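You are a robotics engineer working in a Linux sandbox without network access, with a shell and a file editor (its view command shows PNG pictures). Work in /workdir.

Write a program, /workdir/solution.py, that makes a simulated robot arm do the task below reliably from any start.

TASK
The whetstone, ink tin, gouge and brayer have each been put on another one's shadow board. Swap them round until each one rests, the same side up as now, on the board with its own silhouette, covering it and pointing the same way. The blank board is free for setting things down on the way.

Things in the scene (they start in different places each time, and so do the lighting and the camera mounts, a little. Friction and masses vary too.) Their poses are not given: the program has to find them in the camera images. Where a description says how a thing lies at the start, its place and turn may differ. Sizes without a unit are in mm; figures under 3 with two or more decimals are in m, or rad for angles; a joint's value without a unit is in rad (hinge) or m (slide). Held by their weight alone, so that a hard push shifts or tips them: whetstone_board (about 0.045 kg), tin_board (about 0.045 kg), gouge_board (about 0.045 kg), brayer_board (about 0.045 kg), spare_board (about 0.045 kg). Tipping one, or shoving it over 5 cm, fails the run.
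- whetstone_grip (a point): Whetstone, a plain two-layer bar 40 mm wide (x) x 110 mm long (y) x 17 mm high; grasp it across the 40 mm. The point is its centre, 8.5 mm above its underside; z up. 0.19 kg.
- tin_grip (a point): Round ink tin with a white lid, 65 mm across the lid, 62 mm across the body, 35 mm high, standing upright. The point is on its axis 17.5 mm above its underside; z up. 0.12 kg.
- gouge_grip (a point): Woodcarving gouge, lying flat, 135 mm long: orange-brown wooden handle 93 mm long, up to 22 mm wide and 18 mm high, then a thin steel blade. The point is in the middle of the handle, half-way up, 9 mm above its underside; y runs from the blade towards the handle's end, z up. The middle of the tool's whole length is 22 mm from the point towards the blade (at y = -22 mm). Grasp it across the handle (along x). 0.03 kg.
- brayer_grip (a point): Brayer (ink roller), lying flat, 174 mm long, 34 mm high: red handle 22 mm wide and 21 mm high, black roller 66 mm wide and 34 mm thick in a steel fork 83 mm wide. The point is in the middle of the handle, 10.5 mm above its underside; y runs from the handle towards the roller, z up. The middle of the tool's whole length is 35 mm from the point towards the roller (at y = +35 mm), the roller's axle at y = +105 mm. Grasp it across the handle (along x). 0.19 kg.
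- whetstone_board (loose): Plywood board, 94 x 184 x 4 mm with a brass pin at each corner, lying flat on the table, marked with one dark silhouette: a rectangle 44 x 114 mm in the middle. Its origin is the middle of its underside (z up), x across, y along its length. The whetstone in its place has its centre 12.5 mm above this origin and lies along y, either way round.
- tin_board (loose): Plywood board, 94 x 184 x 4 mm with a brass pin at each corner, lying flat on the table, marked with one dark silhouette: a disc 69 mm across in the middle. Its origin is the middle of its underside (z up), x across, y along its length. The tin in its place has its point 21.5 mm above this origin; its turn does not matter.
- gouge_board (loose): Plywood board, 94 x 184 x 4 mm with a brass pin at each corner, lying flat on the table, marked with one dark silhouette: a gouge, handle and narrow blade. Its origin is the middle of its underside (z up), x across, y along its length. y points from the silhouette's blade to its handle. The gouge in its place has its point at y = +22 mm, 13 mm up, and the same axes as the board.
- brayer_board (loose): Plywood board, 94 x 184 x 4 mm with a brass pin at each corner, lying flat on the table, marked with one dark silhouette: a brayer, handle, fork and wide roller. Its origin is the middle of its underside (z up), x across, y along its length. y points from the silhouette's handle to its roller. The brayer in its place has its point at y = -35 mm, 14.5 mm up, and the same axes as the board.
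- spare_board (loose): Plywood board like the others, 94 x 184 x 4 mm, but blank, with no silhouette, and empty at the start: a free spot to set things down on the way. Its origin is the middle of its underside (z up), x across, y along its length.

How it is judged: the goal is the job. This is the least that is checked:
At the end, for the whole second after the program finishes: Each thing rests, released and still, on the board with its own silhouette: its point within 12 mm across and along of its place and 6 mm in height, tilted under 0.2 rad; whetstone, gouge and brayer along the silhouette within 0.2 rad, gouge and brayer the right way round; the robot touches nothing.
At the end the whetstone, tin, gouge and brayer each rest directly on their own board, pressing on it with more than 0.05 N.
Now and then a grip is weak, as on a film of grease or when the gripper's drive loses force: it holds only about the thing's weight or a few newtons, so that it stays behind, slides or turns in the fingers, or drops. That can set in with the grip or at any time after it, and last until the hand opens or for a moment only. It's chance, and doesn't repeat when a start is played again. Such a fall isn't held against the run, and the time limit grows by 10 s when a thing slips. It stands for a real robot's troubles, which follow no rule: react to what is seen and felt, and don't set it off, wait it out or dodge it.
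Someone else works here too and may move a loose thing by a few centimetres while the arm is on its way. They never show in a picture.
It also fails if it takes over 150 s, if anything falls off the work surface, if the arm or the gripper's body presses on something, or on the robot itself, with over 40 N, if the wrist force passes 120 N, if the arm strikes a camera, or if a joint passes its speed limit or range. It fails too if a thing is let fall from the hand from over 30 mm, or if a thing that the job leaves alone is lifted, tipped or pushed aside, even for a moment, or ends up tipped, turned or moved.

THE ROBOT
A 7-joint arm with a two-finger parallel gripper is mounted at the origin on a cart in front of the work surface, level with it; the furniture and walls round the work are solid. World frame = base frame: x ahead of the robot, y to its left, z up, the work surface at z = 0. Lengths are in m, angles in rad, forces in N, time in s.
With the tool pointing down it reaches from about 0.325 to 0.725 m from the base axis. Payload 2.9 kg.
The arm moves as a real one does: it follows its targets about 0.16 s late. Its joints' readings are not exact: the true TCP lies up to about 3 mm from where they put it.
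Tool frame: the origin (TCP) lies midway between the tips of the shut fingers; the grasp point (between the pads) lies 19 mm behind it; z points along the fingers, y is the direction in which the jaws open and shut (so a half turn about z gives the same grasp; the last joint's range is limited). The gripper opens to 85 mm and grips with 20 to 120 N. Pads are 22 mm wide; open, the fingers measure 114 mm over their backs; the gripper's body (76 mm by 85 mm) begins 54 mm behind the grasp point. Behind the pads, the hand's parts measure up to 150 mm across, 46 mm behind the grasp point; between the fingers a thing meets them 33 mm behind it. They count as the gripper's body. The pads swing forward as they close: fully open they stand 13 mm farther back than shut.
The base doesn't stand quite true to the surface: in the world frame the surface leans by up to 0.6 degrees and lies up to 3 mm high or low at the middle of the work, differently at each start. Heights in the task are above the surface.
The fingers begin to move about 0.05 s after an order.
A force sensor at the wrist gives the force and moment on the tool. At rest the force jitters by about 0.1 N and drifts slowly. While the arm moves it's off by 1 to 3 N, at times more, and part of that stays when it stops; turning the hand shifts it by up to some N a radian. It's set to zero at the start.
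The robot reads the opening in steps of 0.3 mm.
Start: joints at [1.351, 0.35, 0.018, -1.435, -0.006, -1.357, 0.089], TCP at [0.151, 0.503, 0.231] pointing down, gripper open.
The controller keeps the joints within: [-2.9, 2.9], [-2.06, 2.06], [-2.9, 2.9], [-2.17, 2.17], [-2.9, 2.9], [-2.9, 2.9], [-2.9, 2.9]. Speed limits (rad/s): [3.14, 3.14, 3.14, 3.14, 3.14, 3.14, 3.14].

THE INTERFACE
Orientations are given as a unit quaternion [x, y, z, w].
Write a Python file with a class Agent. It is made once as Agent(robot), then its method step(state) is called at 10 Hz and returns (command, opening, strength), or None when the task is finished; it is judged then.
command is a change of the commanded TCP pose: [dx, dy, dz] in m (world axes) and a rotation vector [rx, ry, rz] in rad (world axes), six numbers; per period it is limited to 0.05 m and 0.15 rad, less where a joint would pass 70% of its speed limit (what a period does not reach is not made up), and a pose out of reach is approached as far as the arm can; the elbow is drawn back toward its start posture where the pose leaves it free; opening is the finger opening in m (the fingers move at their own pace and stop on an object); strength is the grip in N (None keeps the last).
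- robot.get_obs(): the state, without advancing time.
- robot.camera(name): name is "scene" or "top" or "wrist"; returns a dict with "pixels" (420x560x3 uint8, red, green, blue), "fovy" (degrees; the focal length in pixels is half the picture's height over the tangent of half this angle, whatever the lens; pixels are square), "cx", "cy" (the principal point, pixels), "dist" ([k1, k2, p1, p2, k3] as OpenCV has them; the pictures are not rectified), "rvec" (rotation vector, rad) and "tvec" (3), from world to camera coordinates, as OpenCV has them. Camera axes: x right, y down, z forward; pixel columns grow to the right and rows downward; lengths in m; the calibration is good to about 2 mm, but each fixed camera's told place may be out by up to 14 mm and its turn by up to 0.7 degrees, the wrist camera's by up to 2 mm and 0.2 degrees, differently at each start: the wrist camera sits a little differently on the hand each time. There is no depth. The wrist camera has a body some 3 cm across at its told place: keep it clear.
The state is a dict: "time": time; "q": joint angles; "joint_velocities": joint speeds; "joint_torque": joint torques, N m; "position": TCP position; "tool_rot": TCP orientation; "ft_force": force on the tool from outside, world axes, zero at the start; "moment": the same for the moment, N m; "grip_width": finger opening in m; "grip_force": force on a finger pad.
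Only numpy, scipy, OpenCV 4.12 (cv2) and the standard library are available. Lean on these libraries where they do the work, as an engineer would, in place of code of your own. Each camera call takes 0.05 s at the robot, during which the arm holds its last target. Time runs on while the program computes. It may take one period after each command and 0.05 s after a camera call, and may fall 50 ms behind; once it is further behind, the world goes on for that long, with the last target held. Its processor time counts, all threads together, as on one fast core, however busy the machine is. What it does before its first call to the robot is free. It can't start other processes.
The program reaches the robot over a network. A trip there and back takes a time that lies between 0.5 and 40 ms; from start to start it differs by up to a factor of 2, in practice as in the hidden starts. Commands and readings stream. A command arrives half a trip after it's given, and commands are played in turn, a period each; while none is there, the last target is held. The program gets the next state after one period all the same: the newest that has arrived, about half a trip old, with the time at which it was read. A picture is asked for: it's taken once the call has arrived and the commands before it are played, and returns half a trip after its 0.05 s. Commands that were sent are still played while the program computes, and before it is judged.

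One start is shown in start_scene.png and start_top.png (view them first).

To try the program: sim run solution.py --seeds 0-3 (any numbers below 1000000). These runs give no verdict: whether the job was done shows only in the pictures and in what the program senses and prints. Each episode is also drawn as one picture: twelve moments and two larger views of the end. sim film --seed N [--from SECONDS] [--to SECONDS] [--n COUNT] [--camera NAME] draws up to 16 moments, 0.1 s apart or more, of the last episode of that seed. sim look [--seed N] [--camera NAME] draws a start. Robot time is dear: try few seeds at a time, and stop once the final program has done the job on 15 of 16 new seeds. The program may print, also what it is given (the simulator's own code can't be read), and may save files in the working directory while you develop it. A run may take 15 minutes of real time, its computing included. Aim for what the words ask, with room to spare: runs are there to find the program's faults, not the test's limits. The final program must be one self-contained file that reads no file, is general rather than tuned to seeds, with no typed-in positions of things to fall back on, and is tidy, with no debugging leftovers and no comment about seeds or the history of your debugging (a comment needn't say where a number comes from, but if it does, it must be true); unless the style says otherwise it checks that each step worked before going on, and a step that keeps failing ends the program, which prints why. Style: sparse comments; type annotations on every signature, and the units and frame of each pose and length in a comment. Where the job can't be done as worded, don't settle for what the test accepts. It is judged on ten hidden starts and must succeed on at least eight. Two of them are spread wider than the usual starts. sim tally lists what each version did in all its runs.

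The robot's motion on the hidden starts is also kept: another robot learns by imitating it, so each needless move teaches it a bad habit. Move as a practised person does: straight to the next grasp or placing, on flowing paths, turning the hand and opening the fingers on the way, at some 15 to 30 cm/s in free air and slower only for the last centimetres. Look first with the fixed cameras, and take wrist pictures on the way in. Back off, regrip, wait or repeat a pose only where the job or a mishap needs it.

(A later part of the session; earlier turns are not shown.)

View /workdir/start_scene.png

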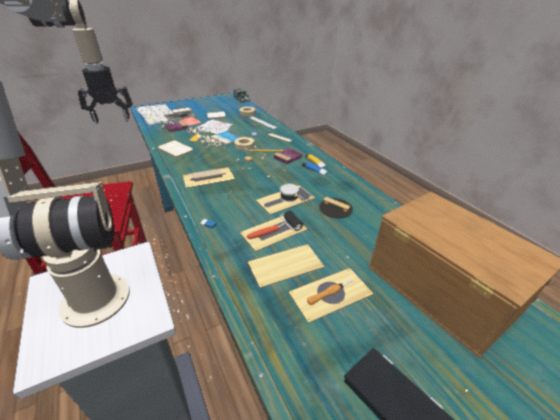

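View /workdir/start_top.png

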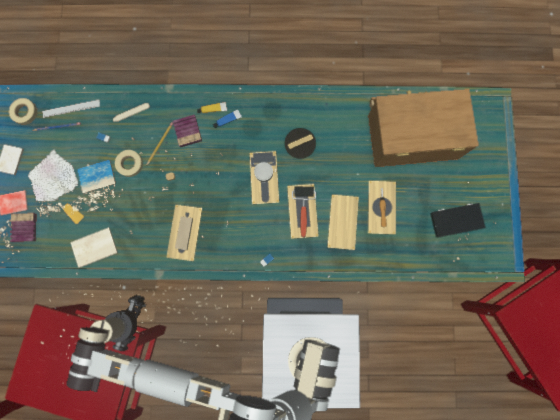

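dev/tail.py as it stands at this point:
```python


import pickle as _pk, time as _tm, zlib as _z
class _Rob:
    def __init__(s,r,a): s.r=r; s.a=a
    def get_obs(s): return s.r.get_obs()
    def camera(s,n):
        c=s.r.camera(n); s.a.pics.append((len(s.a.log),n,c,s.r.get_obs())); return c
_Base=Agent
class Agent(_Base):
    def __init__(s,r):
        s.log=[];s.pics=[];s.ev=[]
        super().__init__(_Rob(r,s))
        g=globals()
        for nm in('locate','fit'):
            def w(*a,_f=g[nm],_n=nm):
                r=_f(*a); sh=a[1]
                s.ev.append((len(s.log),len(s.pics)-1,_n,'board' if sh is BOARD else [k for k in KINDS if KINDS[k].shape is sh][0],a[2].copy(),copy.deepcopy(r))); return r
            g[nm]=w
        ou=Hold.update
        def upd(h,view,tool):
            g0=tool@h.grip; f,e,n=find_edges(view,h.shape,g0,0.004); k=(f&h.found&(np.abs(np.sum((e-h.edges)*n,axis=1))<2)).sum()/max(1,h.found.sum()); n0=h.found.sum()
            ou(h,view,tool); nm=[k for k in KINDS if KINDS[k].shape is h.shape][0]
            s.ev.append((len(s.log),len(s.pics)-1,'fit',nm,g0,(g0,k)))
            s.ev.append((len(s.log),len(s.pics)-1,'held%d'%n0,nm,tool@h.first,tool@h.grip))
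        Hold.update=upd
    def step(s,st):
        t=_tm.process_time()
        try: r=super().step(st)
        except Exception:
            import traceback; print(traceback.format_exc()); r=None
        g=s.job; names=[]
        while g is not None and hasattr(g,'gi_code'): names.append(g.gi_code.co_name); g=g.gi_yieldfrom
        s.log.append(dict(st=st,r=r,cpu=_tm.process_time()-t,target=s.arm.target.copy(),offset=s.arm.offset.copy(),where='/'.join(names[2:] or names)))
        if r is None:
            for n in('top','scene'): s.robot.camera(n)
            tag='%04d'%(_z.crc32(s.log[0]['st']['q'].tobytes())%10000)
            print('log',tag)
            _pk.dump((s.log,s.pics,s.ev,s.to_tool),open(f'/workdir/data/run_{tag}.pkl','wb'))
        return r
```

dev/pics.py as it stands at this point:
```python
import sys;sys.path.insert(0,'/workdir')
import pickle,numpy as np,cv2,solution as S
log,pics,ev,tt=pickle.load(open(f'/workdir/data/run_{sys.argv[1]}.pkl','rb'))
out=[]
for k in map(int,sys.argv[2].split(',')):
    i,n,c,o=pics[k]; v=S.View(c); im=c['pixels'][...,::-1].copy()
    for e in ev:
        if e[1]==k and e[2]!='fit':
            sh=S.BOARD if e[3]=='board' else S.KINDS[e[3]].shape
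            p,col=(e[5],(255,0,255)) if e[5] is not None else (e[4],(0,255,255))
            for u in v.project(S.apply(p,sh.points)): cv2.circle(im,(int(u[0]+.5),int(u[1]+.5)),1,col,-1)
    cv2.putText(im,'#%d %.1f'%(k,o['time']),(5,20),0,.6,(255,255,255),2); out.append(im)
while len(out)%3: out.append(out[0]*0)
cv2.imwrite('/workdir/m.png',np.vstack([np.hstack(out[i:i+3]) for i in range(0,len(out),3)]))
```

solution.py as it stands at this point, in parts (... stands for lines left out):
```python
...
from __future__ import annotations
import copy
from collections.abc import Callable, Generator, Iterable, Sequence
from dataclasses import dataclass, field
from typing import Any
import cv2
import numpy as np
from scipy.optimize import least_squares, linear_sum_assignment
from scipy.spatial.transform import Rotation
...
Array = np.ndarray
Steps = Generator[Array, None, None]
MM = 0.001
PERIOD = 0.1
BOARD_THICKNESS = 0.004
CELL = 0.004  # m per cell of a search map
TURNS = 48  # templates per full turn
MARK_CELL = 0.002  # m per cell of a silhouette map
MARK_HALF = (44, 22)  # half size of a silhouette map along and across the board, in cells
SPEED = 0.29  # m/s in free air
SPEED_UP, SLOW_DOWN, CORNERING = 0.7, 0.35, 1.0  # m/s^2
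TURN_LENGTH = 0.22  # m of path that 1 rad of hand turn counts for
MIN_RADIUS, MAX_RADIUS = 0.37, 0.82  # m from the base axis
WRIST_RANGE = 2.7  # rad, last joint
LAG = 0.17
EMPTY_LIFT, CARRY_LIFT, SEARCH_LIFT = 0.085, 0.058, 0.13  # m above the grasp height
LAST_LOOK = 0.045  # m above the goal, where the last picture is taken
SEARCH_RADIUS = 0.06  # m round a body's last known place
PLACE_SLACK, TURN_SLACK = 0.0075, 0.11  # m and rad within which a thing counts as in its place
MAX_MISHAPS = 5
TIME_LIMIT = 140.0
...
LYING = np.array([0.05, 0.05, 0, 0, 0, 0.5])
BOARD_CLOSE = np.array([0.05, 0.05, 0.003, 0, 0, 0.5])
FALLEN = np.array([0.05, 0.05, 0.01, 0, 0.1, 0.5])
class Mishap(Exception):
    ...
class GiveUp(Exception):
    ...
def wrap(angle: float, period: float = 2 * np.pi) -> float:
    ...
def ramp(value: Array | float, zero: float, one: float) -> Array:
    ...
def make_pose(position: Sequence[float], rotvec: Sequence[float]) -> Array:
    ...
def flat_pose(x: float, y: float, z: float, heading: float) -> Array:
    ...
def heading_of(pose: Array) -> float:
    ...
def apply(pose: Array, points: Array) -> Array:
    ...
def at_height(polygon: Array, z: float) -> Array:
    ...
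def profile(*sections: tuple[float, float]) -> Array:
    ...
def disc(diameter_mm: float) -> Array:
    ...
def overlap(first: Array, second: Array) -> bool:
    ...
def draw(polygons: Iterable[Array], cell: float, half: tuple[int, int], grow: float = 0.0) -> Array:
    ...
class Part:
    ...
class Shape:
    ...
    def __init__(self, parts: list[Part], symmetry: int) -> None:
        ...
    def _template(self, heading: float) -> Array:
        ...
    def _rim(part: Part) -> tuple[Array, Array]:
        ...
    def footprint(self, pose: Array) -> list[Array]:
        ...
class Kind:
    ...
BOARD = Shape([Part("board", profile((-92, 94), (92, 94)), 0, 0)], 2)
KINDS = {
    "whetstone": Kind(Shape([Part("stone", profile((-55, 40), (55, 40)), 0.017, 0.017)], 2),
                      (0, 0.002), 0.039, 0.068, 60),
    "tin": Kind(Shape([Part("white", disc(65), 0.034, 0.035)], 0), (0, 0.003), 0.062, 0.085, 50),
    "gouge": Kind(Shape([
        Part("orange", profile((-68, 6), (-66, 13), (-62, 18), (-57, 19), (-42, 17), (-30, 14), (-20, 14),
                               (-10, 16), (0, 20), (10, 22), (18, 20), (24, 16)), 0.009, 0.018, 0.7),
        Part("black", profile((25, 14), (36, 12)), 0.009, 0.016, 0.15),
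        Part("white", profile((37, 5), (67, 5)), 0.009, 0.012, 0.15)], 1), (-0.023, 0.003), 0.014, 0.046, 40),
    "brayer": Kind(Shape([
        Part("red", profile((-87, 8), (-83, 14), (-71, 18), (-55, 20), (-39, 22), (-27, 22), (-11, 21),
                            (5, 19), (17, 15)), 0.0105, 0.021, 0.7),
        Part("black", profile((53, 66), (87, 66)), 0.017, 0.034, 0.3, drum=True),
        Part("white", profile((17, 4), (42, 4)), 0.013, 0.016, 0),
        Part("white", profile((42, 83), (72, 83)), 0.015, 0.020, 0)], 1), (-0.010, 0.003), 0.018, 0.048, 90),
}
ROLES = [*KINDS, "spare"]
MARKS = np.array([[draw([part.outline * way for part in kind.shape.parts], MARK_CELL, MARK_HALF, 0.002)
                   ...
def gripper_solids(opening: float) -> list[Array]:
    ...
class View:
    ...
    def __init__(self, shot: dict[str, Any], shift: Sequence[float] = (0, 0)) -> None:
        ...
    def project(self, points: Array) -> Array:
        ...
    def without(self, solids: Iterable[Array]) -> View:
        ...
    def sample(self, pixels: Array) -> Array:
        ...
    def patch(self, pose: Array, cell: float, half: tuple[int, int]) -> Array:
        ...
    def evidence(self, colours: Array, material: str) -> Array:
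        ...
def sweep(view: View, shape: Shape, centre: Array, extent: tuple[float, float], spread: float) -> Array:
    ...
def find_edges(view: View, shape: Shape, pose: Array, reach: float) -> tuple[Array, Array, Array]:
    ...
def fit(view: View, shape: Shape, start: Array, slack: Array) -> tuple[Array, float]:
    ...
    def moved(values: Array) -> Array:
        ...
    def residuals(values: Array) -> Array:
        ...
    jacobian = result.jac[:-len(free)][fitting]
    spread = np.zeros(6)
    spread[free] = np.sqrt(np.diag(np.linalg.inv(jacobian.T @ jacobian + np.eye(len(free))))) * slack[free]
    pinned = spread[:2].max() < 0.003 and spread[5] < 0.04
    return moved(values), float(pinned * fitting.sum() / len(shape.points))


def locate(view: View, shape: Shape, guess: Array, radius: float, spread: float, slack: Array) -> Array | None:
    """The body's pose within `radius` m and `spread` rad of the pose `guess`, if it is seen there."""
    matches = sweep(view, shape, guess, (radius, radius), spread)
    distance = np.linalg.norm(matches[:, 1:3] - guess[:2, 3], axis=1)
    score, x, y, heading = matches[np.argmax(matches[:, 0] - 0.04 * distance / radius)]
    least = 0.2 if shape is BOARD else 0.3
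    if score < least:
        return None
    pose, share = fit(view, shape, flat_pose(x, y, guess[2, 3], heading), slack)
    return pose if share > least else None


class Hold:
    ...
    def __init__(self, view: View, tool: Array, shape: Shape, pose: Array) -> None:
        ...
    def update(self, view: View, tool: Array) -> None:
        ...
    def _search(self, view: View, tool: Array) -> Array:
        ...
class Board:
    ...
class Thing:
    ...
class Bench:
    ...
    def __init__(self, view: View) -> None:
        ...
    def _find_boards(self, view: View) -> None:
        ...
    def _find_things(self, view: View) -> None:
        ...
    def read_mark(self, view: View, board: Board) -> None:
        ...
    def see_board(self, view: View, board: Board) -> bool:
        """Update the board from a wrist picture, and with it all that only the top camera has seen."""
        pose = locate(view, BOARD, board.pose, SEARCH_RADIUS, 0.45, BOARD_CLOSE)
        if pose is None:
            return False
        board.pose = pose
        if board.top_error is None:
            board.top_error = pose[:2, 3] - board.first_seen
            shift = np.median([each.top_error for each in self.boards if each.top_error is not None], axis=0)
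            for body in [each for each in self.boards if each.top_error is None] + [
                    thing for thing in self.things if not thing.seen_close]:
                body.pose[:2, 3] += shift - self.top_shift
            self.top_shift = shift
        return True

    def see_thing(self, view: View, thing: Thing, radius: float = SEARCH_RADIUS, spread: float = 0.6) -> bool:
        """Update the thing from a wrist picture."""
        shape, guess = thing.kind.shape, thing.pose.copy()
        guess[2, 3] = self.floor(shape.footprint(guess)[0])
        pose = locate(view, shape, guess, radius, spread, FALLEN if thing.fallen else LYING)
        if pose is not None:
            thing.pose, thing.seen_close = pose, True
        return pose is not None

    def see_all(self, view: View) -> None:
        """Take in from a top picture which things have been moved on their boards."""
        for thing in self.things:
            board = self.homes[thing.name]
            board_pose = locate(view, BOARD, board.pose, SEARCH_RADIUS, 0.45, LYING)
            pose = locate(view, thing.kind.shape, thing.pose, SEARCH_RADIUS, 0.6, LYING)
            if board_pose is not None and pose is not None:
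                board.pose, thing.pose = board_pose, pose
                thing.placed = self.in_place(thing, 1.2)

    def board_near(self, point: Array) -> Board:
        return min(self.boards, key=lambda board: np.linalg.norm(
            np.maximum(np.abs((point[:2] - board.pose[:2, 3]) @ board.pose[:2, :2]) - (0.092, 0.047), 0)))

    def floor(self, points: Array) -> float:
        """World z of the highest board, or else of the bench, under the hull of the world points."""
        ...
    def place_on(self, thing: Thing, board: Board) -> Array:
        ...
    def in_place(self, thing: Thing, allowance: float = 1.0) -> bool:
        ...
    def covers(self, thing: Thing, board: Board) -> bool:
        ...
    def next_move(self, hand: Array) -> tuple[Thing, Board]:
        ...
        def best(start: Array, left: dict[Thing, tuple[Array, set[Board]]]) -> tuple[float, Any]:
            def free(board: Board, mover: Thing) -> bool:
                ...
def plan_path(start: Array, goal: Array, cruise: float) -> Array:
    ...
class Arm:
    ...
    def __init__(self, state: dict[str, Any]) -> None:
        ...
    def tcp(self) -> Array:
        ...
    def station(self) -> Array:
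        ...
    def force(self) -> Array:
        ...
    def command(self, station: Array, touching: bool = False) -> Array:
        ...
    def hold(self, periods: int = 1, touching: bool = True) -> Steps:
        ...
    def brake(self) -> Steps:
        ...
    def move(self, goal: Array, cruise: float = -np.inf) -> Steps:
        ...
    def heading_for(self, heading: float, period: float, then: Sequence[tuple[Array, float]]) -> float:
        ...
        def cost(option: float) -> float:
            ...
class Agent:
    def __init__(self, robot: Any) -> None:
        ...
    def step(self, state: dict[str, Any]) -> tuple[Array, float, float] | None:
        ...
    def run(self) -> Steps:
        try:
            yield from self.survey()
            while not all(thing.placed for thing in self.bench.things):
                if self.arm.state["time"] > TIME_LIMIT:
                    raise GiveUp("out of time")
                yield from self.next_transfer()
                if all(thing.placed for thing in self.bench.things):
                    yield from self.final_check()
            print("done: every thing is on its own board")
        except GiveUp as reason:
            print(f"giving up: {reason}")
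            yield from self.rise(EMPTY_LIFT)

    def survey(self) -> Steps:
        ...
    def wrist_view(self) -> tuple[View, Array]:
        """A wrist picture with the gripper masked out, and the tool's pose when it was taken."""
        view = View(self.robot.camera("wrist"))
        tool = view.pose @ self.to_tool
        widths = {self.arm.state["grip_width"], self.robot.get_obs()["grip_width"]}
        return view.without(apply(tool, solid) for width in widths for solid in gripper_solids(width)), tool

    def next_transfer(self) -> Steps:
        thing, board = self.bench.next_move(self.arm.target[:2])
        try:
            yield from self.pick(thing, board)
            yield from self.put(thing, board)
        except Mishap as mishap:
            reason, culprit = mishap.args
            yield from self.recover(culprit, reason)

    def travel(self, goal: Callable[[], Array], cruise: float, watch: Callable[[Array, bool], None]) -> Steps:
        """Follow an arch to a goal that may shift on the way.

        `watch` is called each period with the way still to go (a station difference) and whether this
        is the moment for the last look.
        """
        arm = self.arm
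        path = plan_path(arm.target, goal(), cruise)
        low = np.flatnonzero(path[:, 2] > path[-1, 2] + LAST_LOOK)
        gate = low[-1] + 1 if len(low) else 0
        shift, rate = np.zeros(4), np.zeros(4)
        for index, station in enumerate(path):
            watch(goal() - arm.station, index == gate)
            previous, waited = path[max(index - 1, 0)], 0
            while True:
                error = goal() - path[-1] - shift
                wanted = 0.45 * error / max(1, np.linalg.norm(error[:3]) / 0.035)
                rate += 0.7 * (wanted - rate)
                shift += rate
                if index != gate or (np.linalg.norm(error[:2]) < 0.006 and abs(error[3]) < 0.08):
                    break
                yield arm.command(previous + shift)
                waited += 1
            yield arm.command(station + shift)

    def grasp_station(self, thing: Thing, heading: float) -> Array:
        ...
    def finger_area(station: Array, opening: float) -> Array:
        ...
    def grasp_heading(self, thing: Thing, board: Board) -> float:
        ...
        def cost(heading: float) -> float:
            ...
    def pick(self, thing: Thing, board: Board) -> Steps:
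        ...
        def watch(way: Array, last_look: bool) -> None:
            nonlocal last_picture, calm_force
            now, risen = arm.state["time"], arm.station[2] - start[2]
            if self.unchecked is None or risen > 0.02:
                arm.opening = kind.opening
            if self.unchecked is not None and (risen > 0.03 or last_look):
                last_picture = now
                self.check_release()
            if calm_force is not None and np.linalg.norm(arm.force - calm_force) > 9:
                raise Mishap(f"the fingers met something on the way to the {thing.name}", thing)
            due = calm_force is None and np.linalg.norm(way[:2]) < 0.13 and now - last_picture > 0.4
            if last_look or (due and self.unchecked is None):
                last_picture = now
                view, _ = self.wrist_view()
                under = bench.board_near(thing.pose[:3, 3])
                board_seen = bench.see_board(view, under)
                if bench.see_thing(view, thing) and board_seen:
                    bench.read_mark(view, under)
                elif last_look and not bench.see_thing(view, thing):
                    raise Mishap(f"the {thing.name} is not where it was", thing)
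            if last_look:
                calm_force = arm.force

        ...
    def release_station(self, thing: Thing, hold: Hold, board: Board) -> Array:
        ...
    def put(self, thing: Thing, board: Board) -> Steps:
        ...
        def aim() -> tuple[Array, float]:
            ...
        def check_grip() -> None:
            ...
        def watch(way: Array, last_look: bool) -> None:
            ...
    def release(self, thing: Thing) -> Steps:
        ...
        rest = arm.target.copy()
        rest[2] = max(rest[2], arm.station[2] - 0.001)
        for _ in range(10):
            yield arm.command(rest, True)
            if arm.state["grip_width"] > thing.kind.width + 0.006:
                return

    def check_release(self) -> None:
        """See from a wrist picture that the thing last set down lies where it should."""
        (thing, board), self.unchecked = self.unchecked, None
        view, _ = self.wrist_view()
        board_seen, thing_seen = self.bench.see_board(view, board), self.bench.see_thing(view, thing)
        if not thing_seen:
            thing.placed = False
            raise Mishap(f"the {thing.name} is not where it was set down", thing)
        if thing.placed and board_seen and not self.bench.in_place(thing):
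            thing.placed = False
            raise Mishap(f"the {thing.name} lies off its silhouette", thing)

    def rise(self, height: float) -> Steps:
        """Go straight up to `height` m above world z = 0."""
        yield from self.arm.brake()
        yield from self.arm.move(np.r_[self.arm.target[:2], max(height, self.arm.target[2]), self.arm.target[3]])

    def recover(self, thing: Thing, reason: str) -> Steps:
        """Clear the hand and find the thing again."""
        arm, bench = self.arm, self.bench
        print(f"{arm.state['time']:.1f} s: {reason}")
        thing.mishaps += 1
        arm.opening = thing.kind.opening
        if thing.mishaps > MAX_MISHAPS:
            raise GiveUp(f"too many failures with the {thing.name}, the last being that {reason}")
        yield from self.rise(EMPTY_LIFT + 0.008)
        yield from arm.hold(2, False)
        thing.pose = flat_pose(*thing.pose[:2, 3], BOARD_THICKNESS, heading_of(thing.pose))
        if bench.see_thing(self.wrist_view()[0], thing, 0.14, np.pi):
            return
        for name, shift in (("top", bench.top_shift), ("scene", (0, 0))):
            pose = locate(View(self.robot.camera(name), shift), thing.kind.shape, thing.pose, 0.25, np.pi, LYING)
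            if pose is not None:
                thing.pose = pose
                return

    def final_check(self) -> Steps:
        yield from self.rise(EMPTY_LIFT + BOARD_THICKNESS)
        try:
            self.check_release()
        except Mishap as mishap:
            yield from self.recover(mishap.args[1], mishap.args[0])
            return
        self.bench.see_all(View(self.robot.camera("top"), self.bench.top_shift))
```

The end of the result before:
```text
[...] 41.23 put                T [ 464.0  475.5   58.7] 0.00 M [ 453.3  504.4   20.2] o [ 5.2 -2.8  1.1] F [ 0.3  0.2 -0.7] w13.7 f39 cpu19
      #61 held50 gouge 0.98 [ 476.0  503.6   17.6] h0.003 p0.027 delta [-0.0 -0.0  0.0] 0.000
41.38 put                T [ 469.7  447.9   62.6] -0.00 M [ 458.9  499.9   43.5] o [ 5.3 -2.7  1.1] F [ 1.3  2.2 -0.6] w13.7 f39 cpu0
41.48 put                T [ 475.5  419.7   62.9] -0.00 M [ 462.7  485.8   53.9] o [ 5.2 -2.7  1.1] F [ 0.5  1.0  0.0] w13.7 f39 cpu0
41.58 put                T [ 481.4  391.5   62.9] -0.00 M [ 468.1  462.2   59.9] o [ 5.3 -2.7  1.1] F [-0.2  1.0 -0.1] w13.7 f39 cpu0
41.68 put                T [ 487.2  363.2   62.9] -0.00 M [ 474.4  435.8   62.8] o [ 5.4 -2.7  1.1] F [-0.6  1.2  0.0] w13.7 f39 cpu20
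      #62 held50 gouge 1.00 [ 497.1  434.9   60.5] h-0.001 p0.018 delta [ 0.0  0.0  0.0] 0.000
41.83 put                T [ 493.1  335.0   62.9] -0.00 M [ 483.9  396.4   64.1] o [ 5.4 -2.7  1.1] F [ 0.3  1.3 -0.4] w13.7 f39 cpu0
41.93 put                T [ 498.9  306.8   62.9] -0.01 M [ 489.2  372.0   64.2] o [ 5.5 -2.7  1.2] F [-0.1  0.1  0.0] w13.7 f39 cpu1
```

```bash
cd /workdir; rm data/run_9655.pkl; cat > dev/ed.py <<'E'
class Ed:
    def __init__(s,p='/workdir/solution.py'): s.p=p; s.s=open(p).read()
    def rep(s,a,b):
        assert s.s.count(a)==1,(s.s.count(a),a)
        s.s=s.s.replace(a,b)
    def between(s,a,b,new):
        assert s.s.count(a)==1,(s.s.count(a),a)
        i=s.s.index(a); j=s.s.index(b,i) if b else len(s.s); s.s=s.s[:i]+new+s.s[j:]
    def save(s): open(s.p,'w').write(s.s)
E
cat > dev/summ.py <<'E'
import sys,pickle,numpy as np
np.set_printoptions(precision=1,suppress=True,linewidth=220,floatmode='fixed',sign=' ')
hd=lambda p:np.arctan2(p[1,0],p[0,0])
wrap=lambda a,p:(a+p/2)%p-p/2
for tag in sys.argv[1:]:
    log,pics,ev,tt=pickle.load(open(f'/workdir/data/run_{tag}.pkl','rb'))
    T=lambda i:log[min(i,len(log)-1)]['st']['time']
    print('==',tag,'%.1fs'%T(9999),len(pics),'pics; offset',log[-1]['offset'][:3]*1e3,'nominal',(np.array([.151,.503,.231])-log[0]['st']['position'])*1e3)
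    last=None;rel=[];sh=0
    for e in ev:
        if e[2]=='fit': sh=e[5][1]; continue
        cam=pics[e[1]][1]
        if e[5] is None: print('  %.1f #%d'%(T(e[0]),e[1]),cam,e[2],e[3],'NONE',log[min(e[0],len(log)-1)]['where']); last=None; continue
        d=np.linalg.inv(e[4])@e[5]
        if e[2].startswith('held'):
            if sh<.85: print('  %.1f #%d'%(T(e[0]),e[1]),e[2],e[3],'%.2f'%sh,d[:3,3]*1e3,'pitch %.2f'%-d[2,0])
            continue
        if np.linalg.norm(d[:2,3])>.008 and T(e[0])>4: print('  %.1f #%d'%(T(e[0]),e[1]),cam,'JUMP',e[3],'%.2f'%sh,d[:3,3]*1e3,'%.2f'%hd(d),'hand dist %.0f'%(1e3*np.linalg.norm(pics[e[1]][3]['position'][:2]-e[5][:2,3])))
        if e[3]=='board': last=e
        elif last and last[1]==e[1] and (cam=='top' or (log[e[0]-1]['where'].startswith(('pick/travel','final')) and any('release' in l['where'] for l in log[max(0,e[0]-10):e[0]]) and np.linalg.norm(pics[e[1]][3]['position'][:2]-e[5][:2,3])<.06)):
            r=np.linalg.inv(last[5])@e[5]; rel.append('%s%s(%.0f,%.0f,%.2f)'%('T:' if cam=='top' else '',e[3][0],r[0,3]*1e3,r[1,3]*1e3,0 if e[3]=='tin' else wrap(hd(r),np.pi)))
    print('  placed',' '.join(rel))
    f0=0
    for i,l in enumerate(log):
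        f=l['st']['grip_force']
        if l['where'] in('put','put/travel') or l['where'].startswith('put') and 'release' not in l['where'] or (f0 and l['where'].startswith('recover')):
            if f<.7*f0: print('  %.1f weak'%T(i),'z%.0f'%(l['st']['position'][2]*1e3),' '.join('%.0f/%.0f'%(x['st']['grip_force'],x['st']['grip_width']*1e3) for x in log[i-2:i+8])); f0=-1
            elif f0>=0: f0=max(f0,f)
        else: f0=0
E
python3 - <<'E'
import sys;sys.path.insert(0,'dev')
from ed import Ed
e=Ed()
e.rep('''def locate(view: View, shape: Shape, guess: Array, radius: float, spread: float, slack: Array) -> Array | None:
    """The body's pose within `radius` m and `spread` rad of the pose `guess`, if it is seen there."""''',
'''def locate(view: View, shape: Shape, guess: Array, slack: Array, least: float,
           radius: float = SEARCH_RADIUS, spread: float = 0.55) -> Array | None:
    """The body's pose within `radius` m and `spread` rad of `guess`, if a share `least` of it shows."""''')
e.rep("""    least = 0.2 if shape is BOARD else 0.3
    if score < least:""","""    if score < min(least, 0.3):""")
e.rep("locate(view, BOARD, board.pose, SEARCH_RADIUS, 0.45, BOARD_CLOSE)","locate(view, BOARD, board.pose, BOARD_CLOSE, 0.2)")
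e.rep("spread: float = 0.6) -> bool","spread: float = 0.55) -> bool")
e.rep("locate(view, shape, guess, radius, spread, FALLEN if thing.fallen else LYING)","locate(view, shape, guess, FALLEN if thing.fallen else LYING, 0.3, radius, spread)")
e.between("    def see_all","    def board_near",'''    def inspect(self, view: View, things: Iterable[Thing]) -> list[Thing]:
        """Check that the things still lie on their silhouettes; returns those whose board is hidden."""
        hidden = []
        for thing in things:
            board = self.homes[thing.name]
            board_pose = locate(view, BOARD, board.pose, LYING, 0.7)
            if board_pose is None:
                hidden.append(thing)
                continue
            pose = locate(view, thing.kind.shape, thing.pose, LYING, 0.3)
            board.pose, thing.pose = board_pose, thing.pose if pose is None else pose
            thing.placed = pose is not None and self.in_place(thing, 1.2)
        return hidden

''')
e.rep("thing.kind.shape, thing.pose, 0.25, np.pi, LYING)","thing.kind.shape, thing.pose, LYING, 0.6, 0.3, np.pi)")
e.between("    def final_check",None,'''    def final_check(self) -> Steps:
        """Draw the hand back and make sure that no thing has been moved since it was set down."""
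        yield from self.rise(EMPTY_LIFT)
        others = [thing for thing in self.bench.things if self.unchecked is None or thing is not self.unchecked[0]]
        view, _ = self.wrist_view()
        if self.unchecked is not None:
            self.check_release(view)
        hidden = self.bench.inspect(View(self.robot.camera("top"), self.bench.top_shift), others)
        self.bench.inspect(view, hidden)
        for thing in others:
            if not thing.placed:
                raise Mishap(f"the {thing.name} has been moved off its silhouette", thing)
''')
e.rep('''    def check_release(self) -> None:''','''    def check_release(self, view: View) -> None:''')
e.rep('''        view, _ = self.wrist_view()
        board_seen, thing_seen''','''        board_seen, thing_seen''')
e.rep("                self.check_release()\n","                self.check_release(self.wrist_view()[0])\n")
e.rep('''                yield from self.next_transfer()
                if all(thing.placed for thing in self.bench.things):
                    yield from self.final_check()
''','''                try:
                    thing, board = self.bench.next_move(self.arm.target[:2])
                    yield from self.pick(thing, board)
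                    yield from self.put(thing, board)
                    if all(thing.placed for thing in self.bench.things):
                        yield from self.final_check()
                except Mishap as mishap:
                    yield from self.recover(*mishap.args)
''')
e.between("    def next_transfer","    def travel","")
e.rep("def recover(self, thing: Thing, reason: str)","def recover(self, reason: str, thing: Thing)")
e.save()
t=Ed('dev/tail.py')
t.rep("            tag=","            for p in s.pics: p[2]['pixels']=cv2.imencode('.png',p[2]['pixels'])[1]\n            tag=")
t.save()
t=Ed('dev/pics.py')
t.rep("i,n,c,o=pics[k];","i,n,c,o=pics[k]; c['pixels']=c['pixels'] if c['pixels'].ndim==3 else cv2.imdecode(c['pixels'],1);")
t.save()
E
python3 dev/summ.py 7989 4816 9130
cat > dev/t_box.py <<'E'
import sys;sys.path.insert(0,'.')
import solution as S, numpy as np, cv2, pickle
out=[]
for tag in ('7989','4816','9130','3819'):
    log,pics,ev,tt=pickle.load(open(f'data/run_{tag}.pkl','rb'))
    for k in (1,-1):
        v=S.View(pics[k][2]) ; out.append(v.patch(S.flat_pose(.7,-.3,0,0),.001,(200,250))[...,2::-1])
cv2.imwrite('m.png',np.vstack([np.hstack(out[0::2]),np.hstack(out[1::2])]))
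v=S.View(pickle.load(open('data/run_3819.pkl','rb'))[1][-1][2])
print(v.pose[:3,3])
E
python3 dev/t_box.py
```

View /workdir/m.png

```text
== 7989 29.0s 44 pics; offset [-1.4 -0.1  0.5] nominal [ 0.5 -0.7 -0.0]
  11.9 #18 wrist locate board NONE put
  29.0 #41 top locate board NONE run
  29.0 #41 top locate whetstone NONE run
  placed w(3,1,0.00) b(2,0,0.00) t(3,2,0.00) g(2,1,0.01) T:t(5,2,0.00) T:g(2,1,-0.03) T:b(3,-1,0.01)
== 4816 43.8s 72 pics; offset [ 1.1  2.0  3.0] nominal [ 2.5  1.6  2.7]
  10.0 #16 held51 gouge 0.55 [ 6.7  0.1  4.6] pitch -0.39
  13.4 #20 wrist JUMP gouge 0.96 [-7.7  2.4  0.0] 0.03 hand dist 23
  17.0 #24 held34 whetstone 0.38 [ 0.0 -0.0 -5.0] pitch -0.00
  39.4 #61 top JUMP tin 0.68 [ 56.2 -53.9   0.0] 0.00 hand dist 77
  39.4 #62 wrist JUMP tin 1.00 [-56.1  53.9   0.0] 0.00 hand dist 2
  43.8 #69 top locate board NONE run
  43.8 #69 top JUMP tin 0.70 [ 56.9 -52.4   0.0] 0.00 hand dist 77
  placed w(3,1,0.00) g(-7,3,0.03) w(0,0,0.00) t(21,1,0.00) t(2,1,0.00) b(3,-2,-0.00) T:w(-3,3,0.02) T:t(62,-46,0.00) T:g(-6,3,0.00) T:b(2,-2,-0.01) T:w(-3,1,0.01) T:g(-6,3,0.01) T:b(2,-2,-0.01)
  9.7 weak z3 39/13 39/13 11/15 39/13 39/13 39/13 39/13 39/13 39/13 39/13
  16.8 weak z0 67/38 67/38 39/39 31/39 25/39 0/22 0/20 0/35 0/50 0/64
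== 9130 44.4s 69 pics; offset [ 4.9 -3.0  1.4] nominal [ 6.1 -1.8  0.2]
  4.7 #7 wrist locate board NONE put
  38.3 #55 held50 gouge 0.24 [ 0.8 -0.0 -7.8] pitch -0.10
  44.4 #65 wrist JUMP board 0.81 [ 1.3  8.1  0.8] -0.05 hand dist 25
  44.4 #65 wrist JUMP gouge 0.98 [-0.2  9.8  0.0] -0.03 hand dist 24
  44.4 #66 top locate gouge NONE run
  44.4 #66 top JUMP brayer 1.00 [-7.8  4.3  0.0] 0.01 hand dist 401
  placed b(2,2,-0.01) t(3,3,0.00) b(2,1,0.00) g(1,0,0.01) w(0,1,0.00) T:w(-2,3,0.01) T:t(5,5,0.00) T:b(1,2,0.01)
  16.1 weak z6 89/17 87/17 15/19 5/20 0/16 0/1 0/6 0/21 0/36 0/48
  32.2 weak z4 67/39 68/39 39/39 36/39 36/39 36/39 36/39 36/39 36/39 36/39
  38.1 weak z5 39/13 39/13 7/15 1/15 0/12 0/0 0/6 0/21 0/36 0/46
[ 0.1560412  -0.62175205  0.61859281]
```

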